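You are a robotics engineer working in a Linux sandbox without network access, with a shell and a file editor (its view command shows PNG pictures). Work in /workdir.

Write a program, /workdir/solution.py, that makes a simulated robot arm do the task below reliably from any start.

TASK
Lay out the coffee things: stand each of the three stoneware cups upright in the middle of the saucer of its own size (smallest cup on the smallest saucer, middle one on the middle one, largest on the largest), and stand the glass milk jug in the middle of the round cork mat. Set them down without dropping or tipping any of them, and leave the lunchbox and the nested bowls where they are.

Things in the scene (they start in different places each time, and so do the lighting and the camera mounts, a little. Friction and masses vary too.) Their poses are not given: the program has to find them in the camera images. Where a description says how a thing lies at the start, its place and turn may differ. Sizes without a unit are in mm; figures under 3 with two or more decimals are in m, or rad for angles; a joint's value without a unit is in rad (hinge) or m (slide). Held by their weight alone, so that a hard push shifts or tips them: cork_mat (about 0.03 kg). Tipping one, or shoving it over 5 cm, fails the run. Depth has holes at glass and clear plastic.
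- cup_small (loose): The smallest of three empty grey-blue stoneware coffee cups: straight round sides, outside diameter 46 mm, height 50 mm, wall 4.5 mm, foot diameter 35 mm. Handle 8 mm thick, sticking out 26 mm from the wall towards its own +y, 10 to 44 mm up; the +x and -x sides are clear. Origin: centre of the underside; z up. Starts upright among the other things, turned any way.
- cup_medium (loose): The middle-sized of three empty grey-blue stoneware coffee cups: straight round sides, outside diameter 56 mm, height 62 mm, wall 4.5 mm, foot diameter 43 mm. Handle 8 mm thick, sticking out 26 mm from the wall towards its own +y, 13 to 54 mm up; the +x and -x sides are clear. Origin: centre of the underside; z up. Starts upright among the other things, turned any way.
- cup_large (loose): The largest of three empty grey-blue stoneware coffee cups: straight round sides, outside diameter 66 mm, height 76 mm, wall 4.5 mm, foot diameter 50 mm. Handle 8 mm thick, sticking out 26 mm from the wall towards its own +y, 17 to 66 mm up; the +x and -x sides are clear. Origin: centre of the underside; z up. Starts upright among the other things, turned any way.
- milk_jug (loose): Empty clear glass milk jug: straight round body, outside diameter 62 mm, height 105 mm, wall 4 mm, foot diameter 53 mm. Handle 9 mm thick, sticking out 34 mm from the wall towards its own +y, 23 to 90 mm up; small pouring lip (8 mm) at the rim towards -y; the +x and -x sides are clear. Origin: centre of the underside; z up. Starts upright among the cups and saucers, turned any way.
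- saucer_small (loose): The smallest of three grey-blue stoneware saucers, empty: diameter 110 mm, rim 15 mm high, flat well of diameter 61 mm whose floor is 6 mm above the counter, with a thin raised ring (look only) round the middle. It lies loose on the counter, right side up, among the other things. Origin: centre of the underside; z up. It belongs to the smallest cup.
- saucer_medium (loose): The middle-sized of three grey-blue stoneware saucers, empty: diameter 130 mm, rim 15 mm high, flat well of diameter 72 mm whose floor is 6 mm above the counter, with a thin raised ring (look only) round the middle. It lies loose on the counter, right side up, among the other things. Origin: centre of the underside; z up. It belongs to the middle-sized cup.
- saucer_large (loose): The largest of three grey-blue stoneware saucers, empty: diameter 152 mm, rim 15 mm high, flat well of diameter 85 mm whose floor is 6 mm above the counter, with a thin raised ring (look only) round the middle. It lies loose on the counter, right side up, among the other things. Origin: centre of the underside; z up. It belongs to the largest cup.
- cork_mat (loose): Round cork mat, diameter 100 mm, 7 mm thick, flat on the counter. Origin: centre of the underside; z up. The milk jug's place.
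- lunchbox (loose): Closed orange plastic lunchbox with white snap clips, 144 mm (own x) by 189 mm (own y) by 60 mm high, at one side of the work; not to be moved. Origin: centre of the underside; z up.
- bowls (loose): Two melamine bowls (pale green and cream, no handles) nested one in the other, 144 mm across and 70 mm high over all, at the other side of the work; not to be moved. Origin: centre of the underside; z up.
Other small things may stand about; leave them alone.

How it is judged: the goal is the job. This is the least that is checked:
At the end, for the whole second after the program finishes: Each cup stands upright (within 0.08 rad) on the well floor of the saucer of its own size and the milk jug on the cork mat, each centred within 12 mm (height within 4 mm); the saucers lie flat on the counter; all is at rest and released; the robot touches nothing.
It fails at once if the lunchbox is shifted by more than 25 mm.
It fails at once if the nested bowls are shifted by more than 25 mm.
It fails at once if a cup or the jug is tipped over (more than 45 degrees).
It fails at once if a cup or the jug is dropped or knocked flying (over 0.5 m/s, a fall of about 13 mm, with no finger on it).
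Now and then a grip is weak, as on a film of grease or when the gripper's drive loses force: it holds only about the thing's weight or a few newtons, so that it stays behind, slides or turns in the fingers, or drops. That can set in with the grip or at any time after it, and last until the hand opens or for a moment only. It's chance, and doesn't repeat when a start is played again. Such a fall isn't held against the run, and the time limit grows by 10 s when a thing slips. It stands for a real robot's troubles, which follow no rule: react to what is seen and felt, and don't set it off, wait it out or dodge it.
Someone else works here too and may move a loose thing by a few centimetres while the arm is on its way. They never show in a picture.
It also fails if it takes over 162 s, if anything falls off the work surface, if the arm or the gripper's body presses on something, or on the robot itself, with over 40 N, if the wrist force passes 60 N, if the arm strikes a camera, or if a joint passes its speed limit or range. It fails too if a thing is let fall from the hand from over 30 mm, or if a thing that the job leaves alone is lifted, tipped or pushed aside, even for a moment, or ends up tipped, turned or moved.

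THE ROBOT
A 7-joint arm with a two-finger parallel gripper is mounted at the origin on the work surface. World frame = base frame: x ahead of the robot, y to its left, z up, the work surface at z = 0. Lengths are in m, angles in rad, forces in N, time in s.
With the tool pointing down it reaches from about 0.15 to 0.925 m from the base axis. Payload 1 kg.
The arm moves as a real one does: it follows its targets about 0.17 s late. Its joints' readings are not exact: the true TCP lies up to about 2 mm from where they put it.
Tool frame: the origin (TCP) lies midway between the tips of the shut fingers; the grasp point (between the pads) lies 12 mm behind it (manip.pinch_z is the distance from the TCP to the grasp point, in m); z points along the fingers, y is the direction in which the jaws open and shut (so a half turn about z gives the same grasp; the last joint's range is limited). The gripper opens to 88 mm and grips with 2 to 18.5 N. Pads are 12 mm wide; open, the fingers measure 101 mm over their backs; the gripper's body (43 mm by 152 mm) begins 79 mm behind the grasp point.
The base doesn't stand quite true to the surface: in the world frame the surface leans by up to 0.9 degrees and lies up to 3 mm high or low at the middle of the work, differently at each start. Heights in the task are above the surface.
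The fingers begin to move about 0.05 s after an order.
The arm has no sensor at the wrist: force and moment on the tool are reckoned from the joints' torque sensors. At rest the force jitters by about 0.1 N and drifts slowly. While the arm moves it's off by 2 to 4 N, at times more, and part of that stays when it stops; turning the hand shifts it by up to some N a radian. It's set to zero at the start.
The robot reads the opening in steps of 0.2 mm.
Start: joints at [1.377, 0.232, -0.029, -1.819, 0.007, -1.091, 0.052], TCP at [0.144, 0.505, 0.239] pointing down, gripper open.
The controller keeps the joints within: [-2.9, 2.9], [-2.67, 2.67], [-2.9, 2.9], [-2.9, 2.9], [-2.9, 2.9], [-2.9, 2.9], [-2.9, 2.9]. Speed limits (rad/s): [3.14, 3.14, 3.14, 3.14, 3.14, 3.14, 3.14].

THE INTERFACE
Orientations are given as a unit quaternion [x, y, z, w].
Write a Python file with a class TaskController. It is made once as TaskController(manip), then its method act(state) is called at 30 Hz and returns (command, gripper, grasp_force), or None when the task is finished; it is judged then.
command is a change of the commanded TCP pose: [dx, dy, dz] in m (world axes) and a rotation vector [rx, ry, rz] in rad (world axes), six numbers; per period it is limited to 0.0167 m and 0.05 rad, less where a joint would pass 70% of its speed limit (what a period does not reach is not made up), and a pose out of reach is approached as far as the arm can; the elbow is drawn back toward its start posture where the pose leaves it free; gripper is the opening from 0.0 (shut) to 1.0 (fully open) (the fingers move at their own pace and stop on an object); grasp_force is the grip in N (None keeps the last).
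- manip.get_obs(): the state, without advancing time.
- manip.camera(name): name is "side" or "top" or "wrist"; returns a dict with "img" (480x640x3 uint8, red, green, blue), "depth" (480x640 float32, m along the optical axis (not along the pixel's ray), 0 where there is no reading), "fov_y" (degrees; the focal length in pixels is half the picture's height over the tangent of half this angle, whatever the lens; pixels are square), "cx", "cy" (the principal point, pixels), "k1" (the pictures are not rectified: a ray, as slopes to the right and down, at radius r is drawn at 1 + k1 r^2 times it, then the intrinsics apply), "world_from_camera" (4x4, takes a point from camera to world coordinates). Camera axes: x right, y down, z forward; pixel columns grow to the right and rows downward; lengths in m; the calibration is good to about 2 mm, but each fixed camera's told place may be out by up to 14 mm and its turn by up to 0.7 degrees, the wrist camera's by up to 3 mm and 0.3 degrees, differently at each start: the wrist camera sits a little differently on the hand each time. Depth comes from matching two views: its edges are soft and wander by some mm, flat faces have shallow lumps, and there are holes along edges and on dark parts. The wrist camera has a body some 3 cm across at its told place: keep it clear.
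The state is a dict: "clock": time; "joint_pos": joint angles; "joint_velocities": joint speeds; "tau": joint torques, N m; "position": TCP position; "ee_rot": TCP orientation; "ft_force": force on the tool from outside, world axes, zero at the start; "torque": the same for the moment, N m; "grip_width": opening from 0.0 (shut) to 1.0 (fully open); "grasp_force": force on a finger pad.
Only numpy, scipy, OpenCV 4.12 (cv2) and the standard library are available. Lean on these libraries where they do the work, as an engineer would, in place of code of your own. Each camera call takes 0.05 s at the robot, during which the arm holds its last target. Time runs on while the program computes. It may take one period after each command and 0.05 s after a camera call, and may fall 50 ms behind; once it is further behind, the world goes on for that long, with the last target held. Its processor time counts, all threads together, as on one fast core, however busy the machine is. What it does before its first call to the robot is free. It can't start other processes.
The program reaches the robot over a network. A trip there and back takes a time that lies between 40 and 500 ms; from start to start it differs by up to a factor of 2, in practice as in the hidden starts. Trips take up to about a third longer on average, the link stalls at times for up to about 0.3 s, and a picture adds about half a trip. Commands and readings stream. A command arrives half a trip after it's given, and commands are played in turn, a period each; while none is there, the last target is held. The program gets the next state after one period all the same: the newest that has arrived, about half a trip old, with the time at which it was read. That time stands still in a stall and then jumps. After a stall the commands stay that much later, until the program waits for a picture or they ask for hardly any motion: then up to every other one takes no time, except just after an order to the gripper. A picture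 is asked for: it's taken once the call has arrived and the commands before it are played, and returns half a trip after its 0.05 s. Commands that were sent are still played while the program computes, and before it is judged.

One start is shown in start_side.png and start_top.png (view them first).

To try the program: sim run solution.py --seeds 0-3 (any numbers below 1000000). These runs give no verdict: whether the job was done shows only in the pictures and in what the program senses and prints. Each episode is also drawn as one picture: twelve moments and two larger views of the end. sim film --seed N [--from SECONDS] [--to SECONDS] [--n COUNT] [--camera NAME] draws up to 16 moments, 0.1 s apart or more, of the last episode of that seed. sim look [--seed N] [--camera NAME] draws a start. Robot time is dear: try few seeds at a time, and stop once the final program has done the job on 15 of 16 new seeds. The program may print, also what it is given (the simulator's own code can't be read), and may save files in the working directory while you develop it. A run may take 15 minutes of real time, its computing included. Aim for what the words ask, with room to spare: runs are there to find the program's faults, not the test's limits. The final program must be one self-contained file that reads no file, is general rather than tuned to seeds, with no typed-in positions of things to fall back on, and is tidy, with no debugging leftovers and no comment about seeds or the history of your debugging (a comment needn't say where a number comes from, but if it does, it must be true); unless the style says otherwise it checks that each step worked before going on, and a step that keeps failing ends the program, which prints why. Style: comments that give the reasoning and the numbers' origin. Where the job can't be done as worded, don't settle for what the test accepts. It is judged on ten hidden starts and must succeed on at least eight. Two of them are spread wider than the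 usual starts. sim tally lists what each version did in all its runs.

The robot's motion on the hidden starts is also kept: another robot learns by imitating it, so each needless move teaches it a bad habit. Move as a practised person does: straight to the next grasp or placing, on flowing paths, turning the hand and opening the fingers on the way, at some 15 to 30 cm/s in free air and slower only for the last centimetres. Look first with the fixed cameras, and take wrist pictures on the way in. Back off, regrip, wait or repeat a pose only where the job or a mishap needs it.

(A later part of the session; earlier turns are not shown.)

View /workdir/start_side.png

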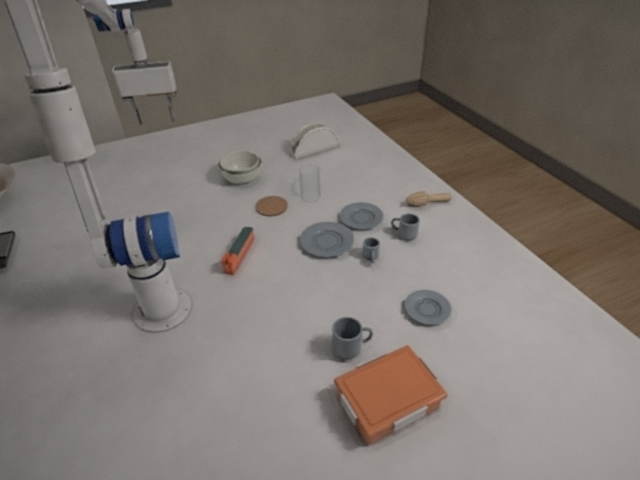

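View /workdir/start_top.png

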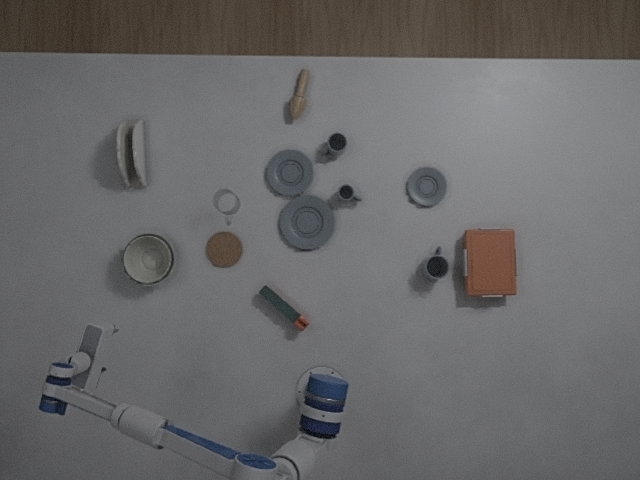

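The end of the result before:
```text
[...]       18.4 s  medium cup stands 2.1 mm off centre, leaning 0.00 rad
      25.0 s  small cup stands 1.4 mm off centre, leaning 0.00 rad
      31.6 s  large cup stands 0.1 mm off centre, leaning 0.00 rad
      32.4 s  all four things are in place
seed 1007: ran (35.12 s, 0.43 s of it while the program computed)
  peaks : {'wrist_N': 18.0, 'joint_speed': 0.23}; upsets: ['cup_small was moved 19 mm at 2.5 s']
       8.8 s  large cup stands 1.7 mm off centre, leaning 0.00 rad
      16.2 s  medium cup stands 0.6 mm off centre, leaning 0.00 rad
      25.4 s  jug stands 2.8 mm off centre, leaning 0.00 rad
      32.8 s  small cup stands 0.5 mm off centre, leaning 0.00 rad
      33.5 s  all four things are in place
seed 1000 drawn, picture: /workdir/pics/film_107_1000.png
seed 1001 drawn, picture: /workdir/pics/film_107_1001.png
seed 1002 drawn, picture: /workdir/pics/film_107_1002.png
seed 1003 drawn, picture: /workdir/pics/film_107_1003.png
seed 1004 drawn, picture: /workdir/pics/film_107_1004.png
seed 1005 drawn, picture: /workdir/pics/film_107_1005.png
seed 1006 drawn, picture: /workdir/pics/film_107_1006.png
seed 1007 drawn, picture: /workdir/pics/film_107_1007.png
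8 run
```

```bash
cd /workdir; sim run solution.py --seeds 1008-1015 | sed 's/(forces.*limit)//' | grep -vE "printed|drawn"; python3 -c "
import cv2,glob,numpy as np
t=[]
for s in range(1000,1016):
    im=cv2.imread(glob.glob(f'pics/film_*_{s}.png')[0]); a=im[675:,600:][70:310,90:510]; b=cv2.resize(im[450:675,900:][50:200,70:270],(320,240),interpolation=cv2.INTER_CUBIC)
    a=cv2.convertScaleAbs(np.hstack([a,b]),alpha=1.5); cv2.putText(a,str(s),(3,20),0,.7,(0,0,255),2); t.append(a)
t+=[t[0]*0]*2
cv2.imwrite('m.png',np.vstack([np.hstack(t[i:i+3]) for i in range(0,18,3)]))"
```

View /workdir/m.png

```text
seed 1008: ran (35.81 s, 0.47 s of it while the program computed)
  peaks : {'wrist_N': 20.76, 'joint_speed': 0.28}; upsets: ['cup_small was moved 19 mm at 1.5 s']
       9.3 s  small cup stands 2.2 mm off centre, leaning 0.00 rad
      17.7 s  medium cup stands 0.5 mm off centre, leaning 0.00 rad
      24.8 s  jug stands 2.0 mm off centre, leaning 0.00 rad
      33.4 s  large cup stands 1.5 mm off centre, leaning 0.00 rad
      34.2 s  all four things are in place
seed 1009: ran (33.05 s, 0.33 s of it while the program computed)
  peaks : {'wrist_N': 12.33, 'joint_speed': 0.38}; upsets: ['cup_small was moved 32 mm at 6.5 s']
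      10.4 s  jug stands 0.8 mm off centre, leaning 0.00 rad
      16.9 s  small cup stands 1.0 mm off centre, leaning 0.00 rad
      24.0 s  large cup stands 1.3 mm off centre, leaning 0.00 rad
      30.6 s  medium cup stands 0.6 mm off centre, leaning 0.00 rad
      31.4 s  all four things are in place
seed 1010: ran (34.55 s, 0.28 s of it while the program computed)
  peaks : {'wrist_N': 19.08, 'joint_speed': 0.38}
       9.9 s  jug stands 2.6 mm off centre, leaning 0.00 rad
      16.8 s  medium cup stands 0.8 mm off centre, leaning 0.00 rad
      24.0 s  large cup stands 1.3 mm off centre, leaning 0.00 rad
      32.0 s  small cup stands 2.4 mm off centre, leaning 0.00 rad
      32.8 s  all four things are in place
seed 1011: ran (35.68 s, 0.42 s of it while the program computed)
  peaks : {'wrist_N': 16.52, 'joint_speed': 0.28}; upsets: ['cup_small was moved 32 mm at 14.0 s']
       6.2 s  large cup: it slipped out of the fingers
      11.9 s  large cup stands 1.8 mm off centre, leaning 0.00 rad
      18.3 s  jug stands 0.1 mm off centre, leaning 0.00 rad
      24.8 s  small cup stands 0.9 mm off centre, leaning 0.00 rad
      33.2 s  medium cup stands 1.6 mm off centre, leaning 0.00 rad
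      34.0 s  all four things are in place
seed 1012: ran (36.71 s, 0.47 s of it while the program computed)
  peaks : {'wrist_N': 16.02, 'joint_speed': 0.21}
       8.8 s  jug stands 0.4 mm off centre, leaning 0.00 rad
      17.8 s  large cup stands 1.2 mm off centre, leaning 0.00 rad
      24.5 s  medium cup stands 1.2 mm off centre, leaning 0.00 rad
      34.2 s  small cup stands 2.9 mm off centre, leaning 0.00 rad
      35.0 s  all four things are in place
seed 1013: ran (33.87 s, 0.38 s of it while the program computed)
  peaks : {'wrist_N': 19.66, 'joint_speed': 0.42}; upsets: ['cup_small was moved 30 mm at 10.4 s']
       7.6 s  large cup stands 0.9 mm off centre, leaning 0.00 rad
      15.4 s  jug stands 1.2 mm off centre, leaning 0.00 rad
      24.6 s  small cup stands 0.4 mm off centre, leaning 0.00 rad
      31.4 s  medium cup stands 1.3 mm off centre, leaning 0.00 rad
      32.2 s  all four things are in place
seed 1014: ran (32.42 s, 0.19 s of it while the program computed)
  peaks : {'wrist_N': 12.39, 'joint_speed': 0.39}
       8.3 s  small cup stands 1.1 mm off centre, leaning 0.00 rad
      15.8 s  large cup stands 0.4 mm off centre, leaning 0.00 rad
      22.1 s  jug stands 1.6 mm off centre, leaning 0.00 rad
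      30.0 s  medium cup stands 1.2 mm off centre, leaning 0.00 rad
      30.7 s  all four things are in place
seed 1015: ran (31.82 s, 0.26 s of it while the program computed)
  peaks : {'wrist_N': 8.98, 'joint_speed': 0.42}; upsets: ['cup_small was moved 29 mm at 5.4 s']
       7.8 s  medium cup stands 1.1 mm off centre, leaning 0.00 rad
      14.9 s  small cup stands 1.0 mm off centre, leaning 0.00 rad
      22.5 s  jug stands 0.8 mm off centre, leaning 0.00 rad
      29.5 s  large cup stands 1.7 mm off centre, leaning 0.00 rad
      30.2 s  all four things are in place
8 run
```

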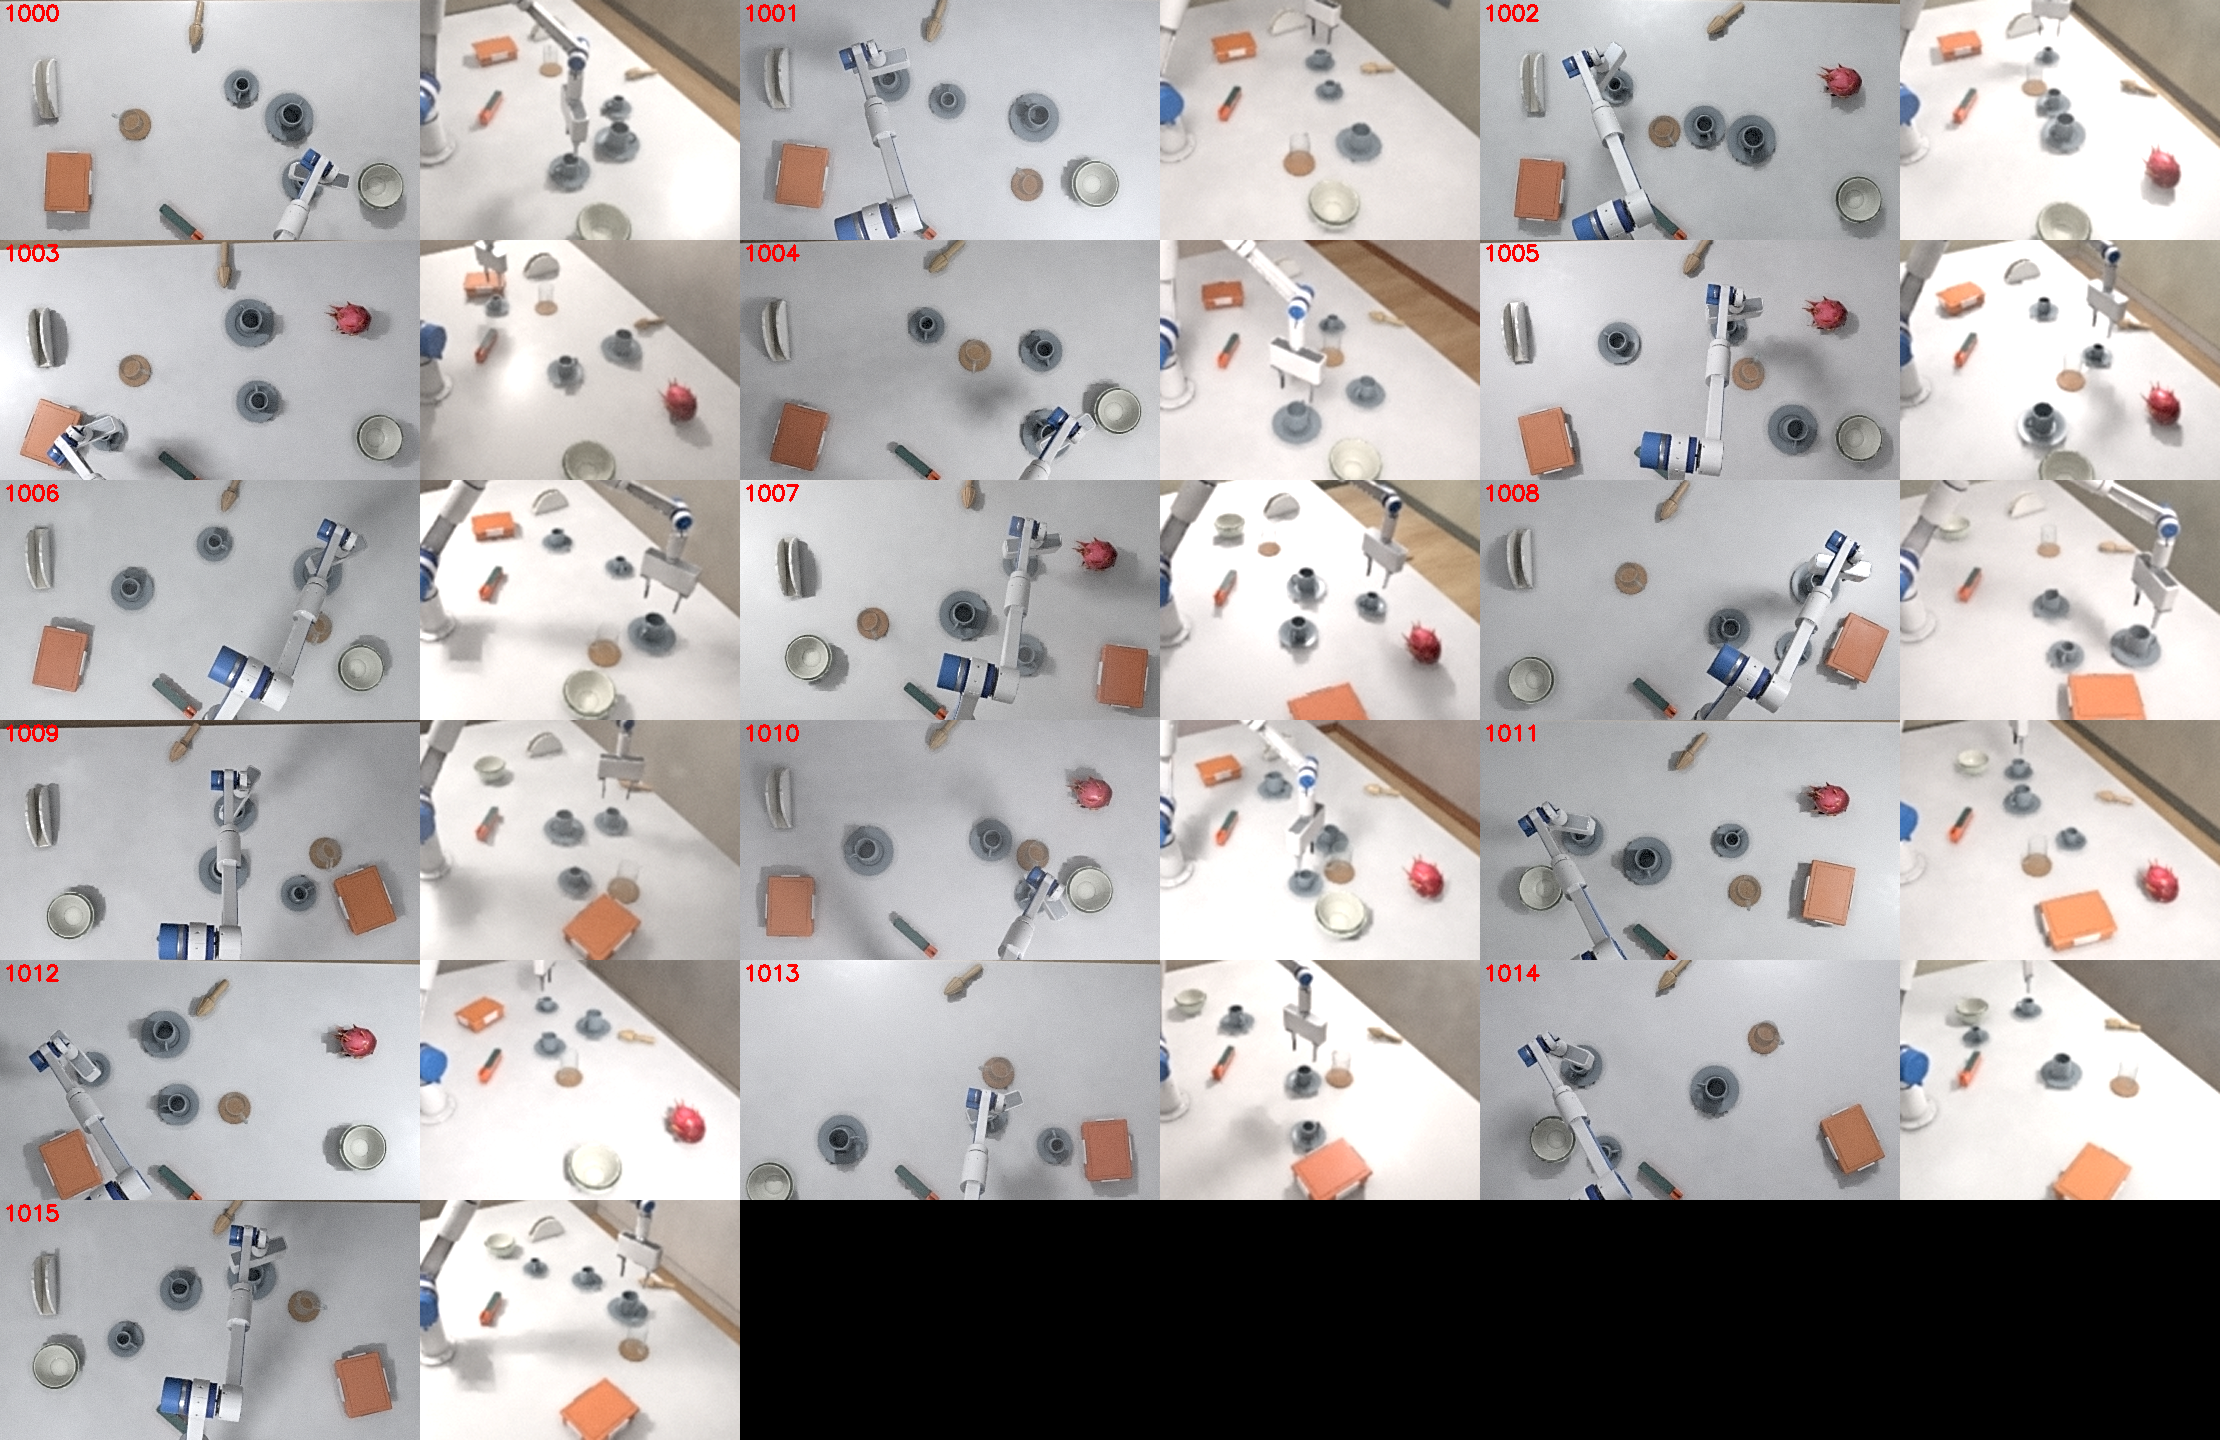

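```bash
cd /workdir; sim film --seed 1011 --from 5 --to 9.4 --n 12 --camera wrist; cp $(ls -t pics/part* | head -1) m0.png; python3 -c "
import cv2,glob,numpy as np
t=[]
for s in range(1000,1016):
    im=cv2.imread(glob.glob(f'pics/film_*_{s}.png')[0]); a=im[:225,:300].astype(int); b=im[450:675,900:].astype(int)
    d=np.uint8(np.clip(a*.5+0,0,255)); d[abs(a-b).max(2)>22]=(0,255,255); t.append(cv2.resize(d[30:,60:],None,fx=2,fy=2,interpolation=0))
cv2.imwrite('m.png',np.vstack([np.hstack(t[i:i+4]) for i in range(0,16,4)]))"; sim tally | tail -8; grep -nE "DEBUG|DBG|seed|open\(" solution.py
```

View /workdir/m.png

View /workdir/m0.png

```text
picture: /workdir/pics/part_1_1011.png
version 1, grab.py: 1 runs, on seeds 0; peak wrist force 0 N, highest fall 0 mm, largest shift of a thing to be left alone 0 mm
version 2, grab.py: 12 runs, on seeds 0-11; peak wrist force 0 N, highest fall 0 mm, largest shift of a thing to be left alone 1 mm
version 3, probe.py: 1 runs, on seeds 6; peak wrist force 0 N, highest fall 0 mm, largest shift of a thing to be left alone 0 mm
version 4, dev.py: 22 runs, on seeds 0-21; peak wrist force 21 N, highest fall 0 mm, largest shift of a thing to be left alone 1 mm
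version 5, grab.py: 60 runs, on seeds 100-159; peak wrist force 0 N, highest fall 0 mm, largest shift of a thing to be left alone 1 mm
version 6, fault.py: 2 runs, on seeds 20,22; peak wrist force 12 N, highest fall 1 mm, largest shift of a thing to be left alone 1 mm
version 7, fault.py: 1 runs, on seeds 23; peak wrist force 9 N, highest fall 58 mm, largest shift of a thing to be left alone 1 mm
version 8, solution.py as it stands: 16 runs, on seeds 1000-1015; peak wrist force 21 N, highest fall 0 mm, largest shift of a thing to be left alone 1 mm
```

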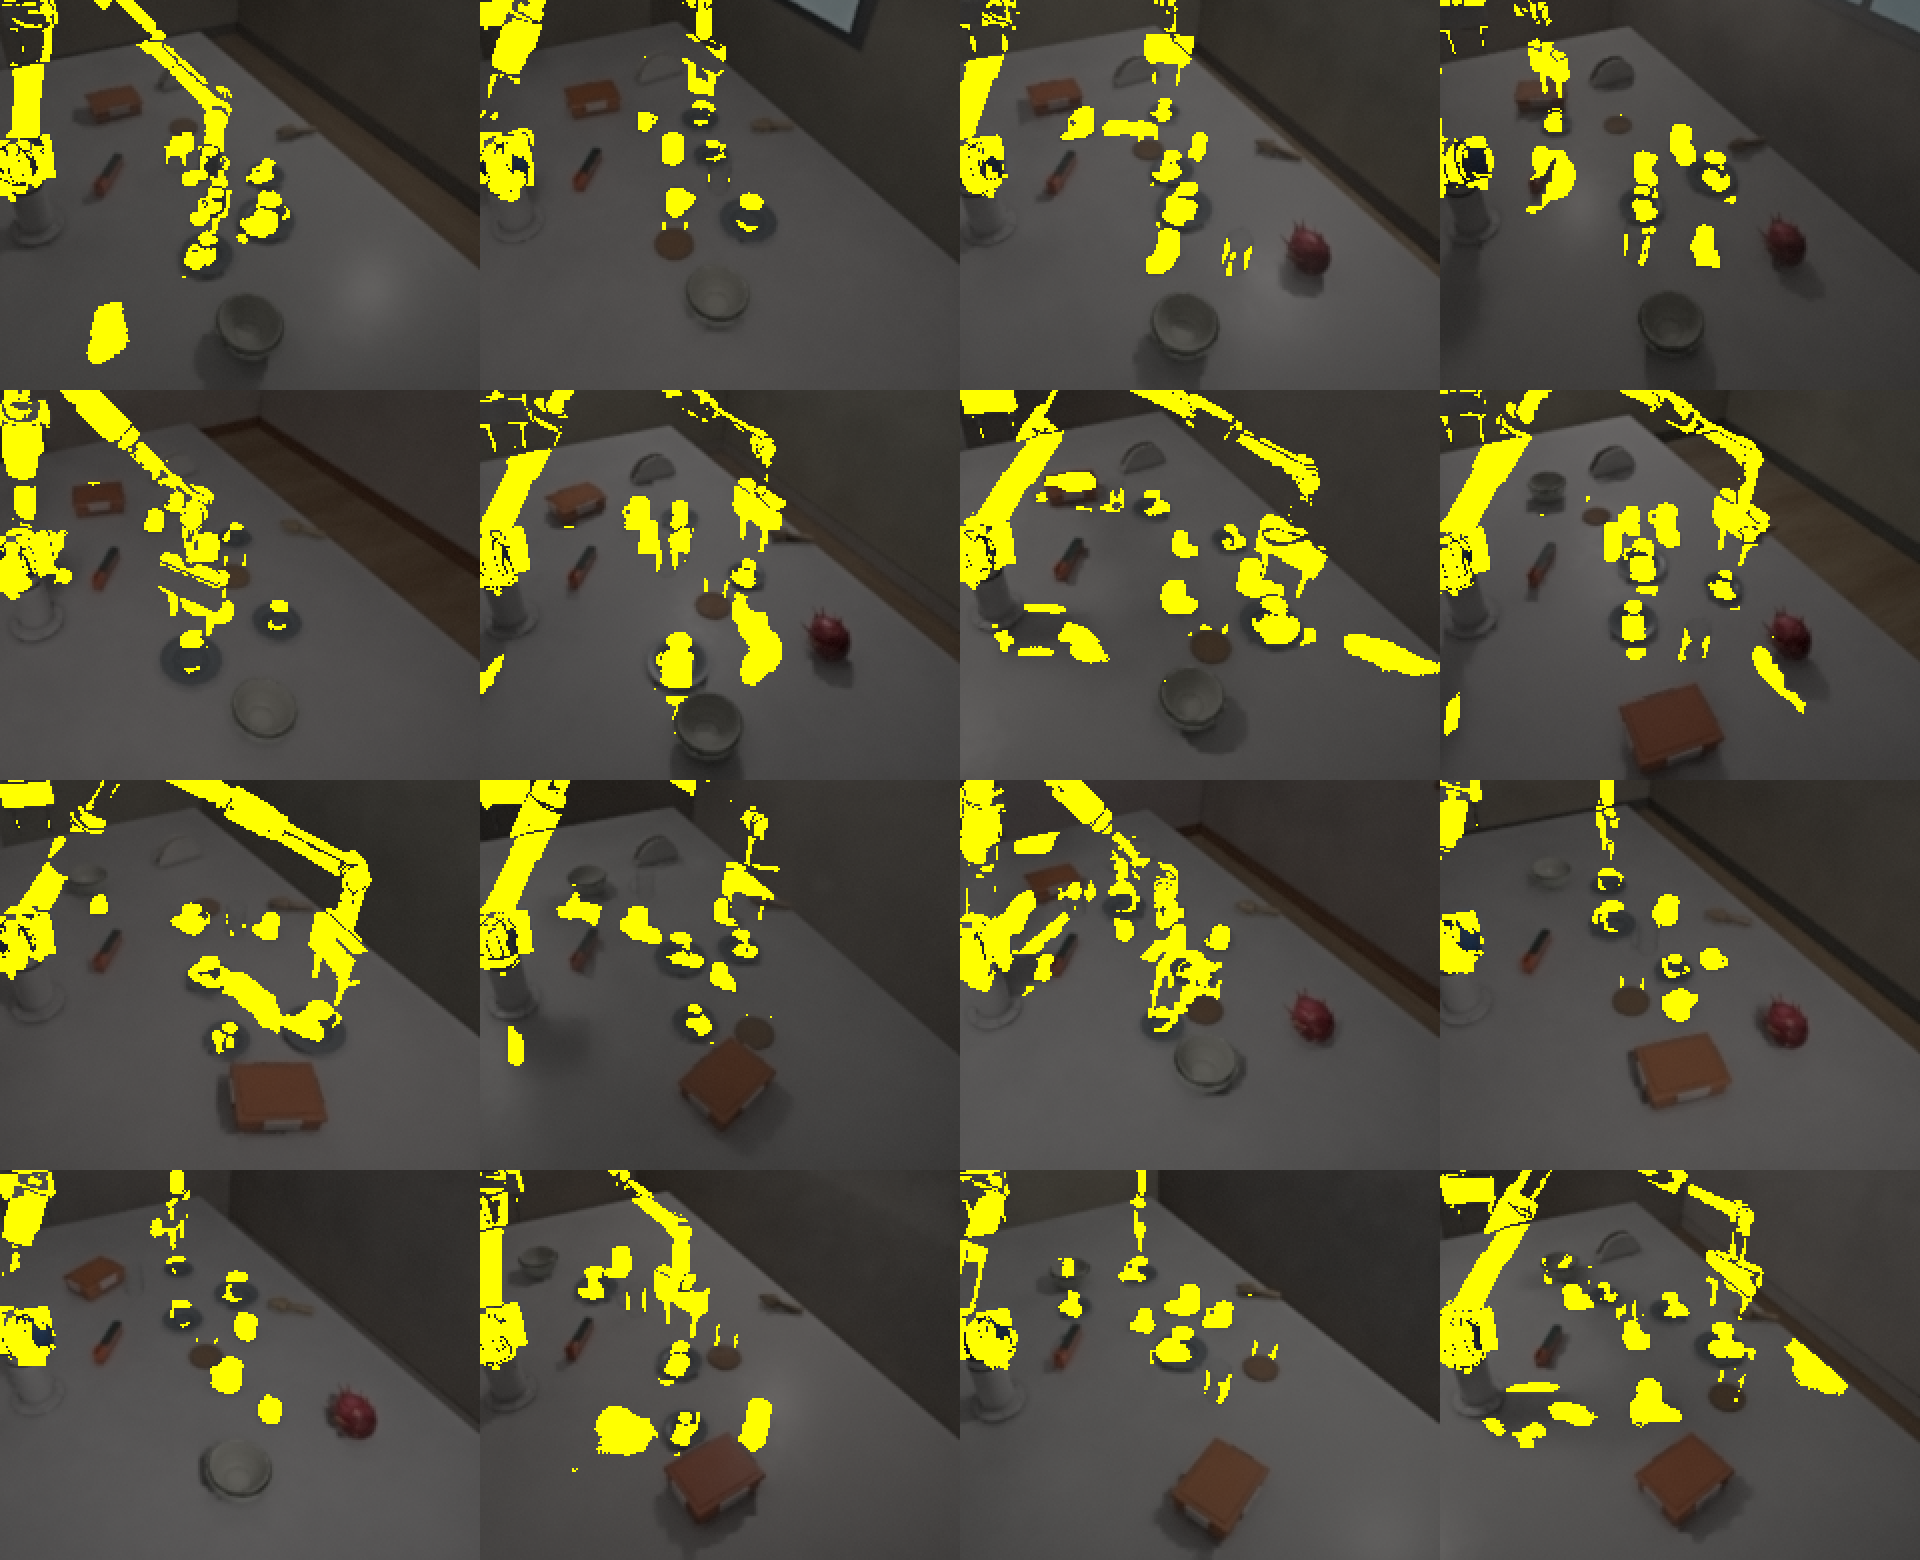

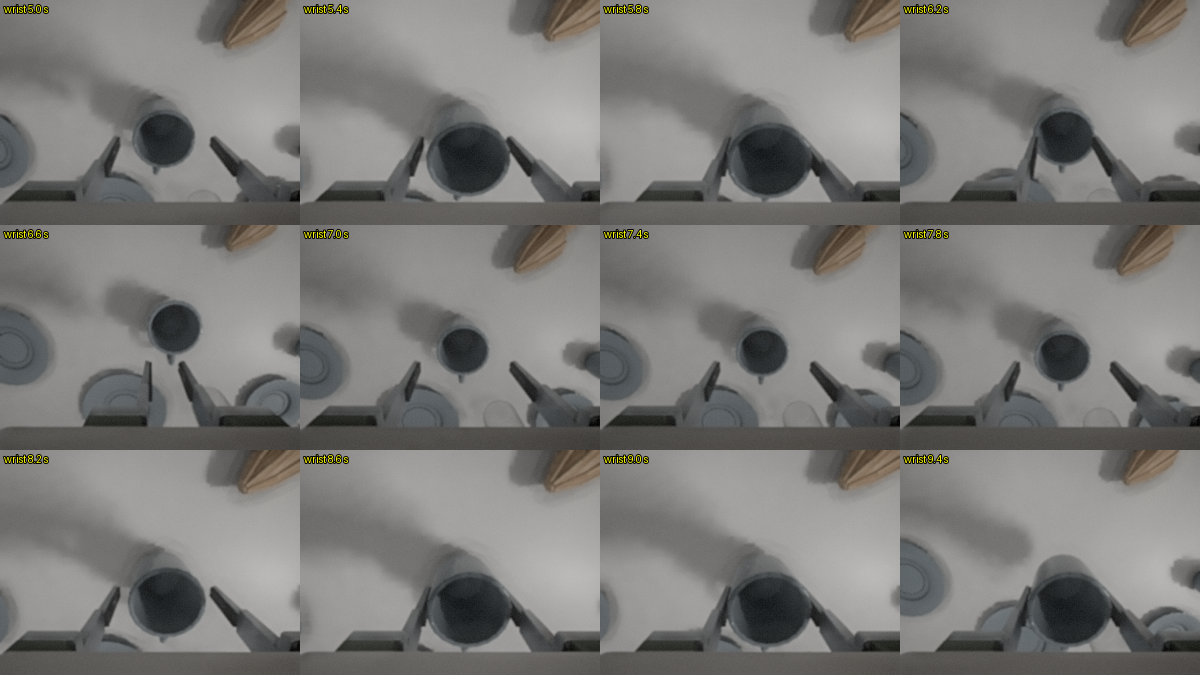

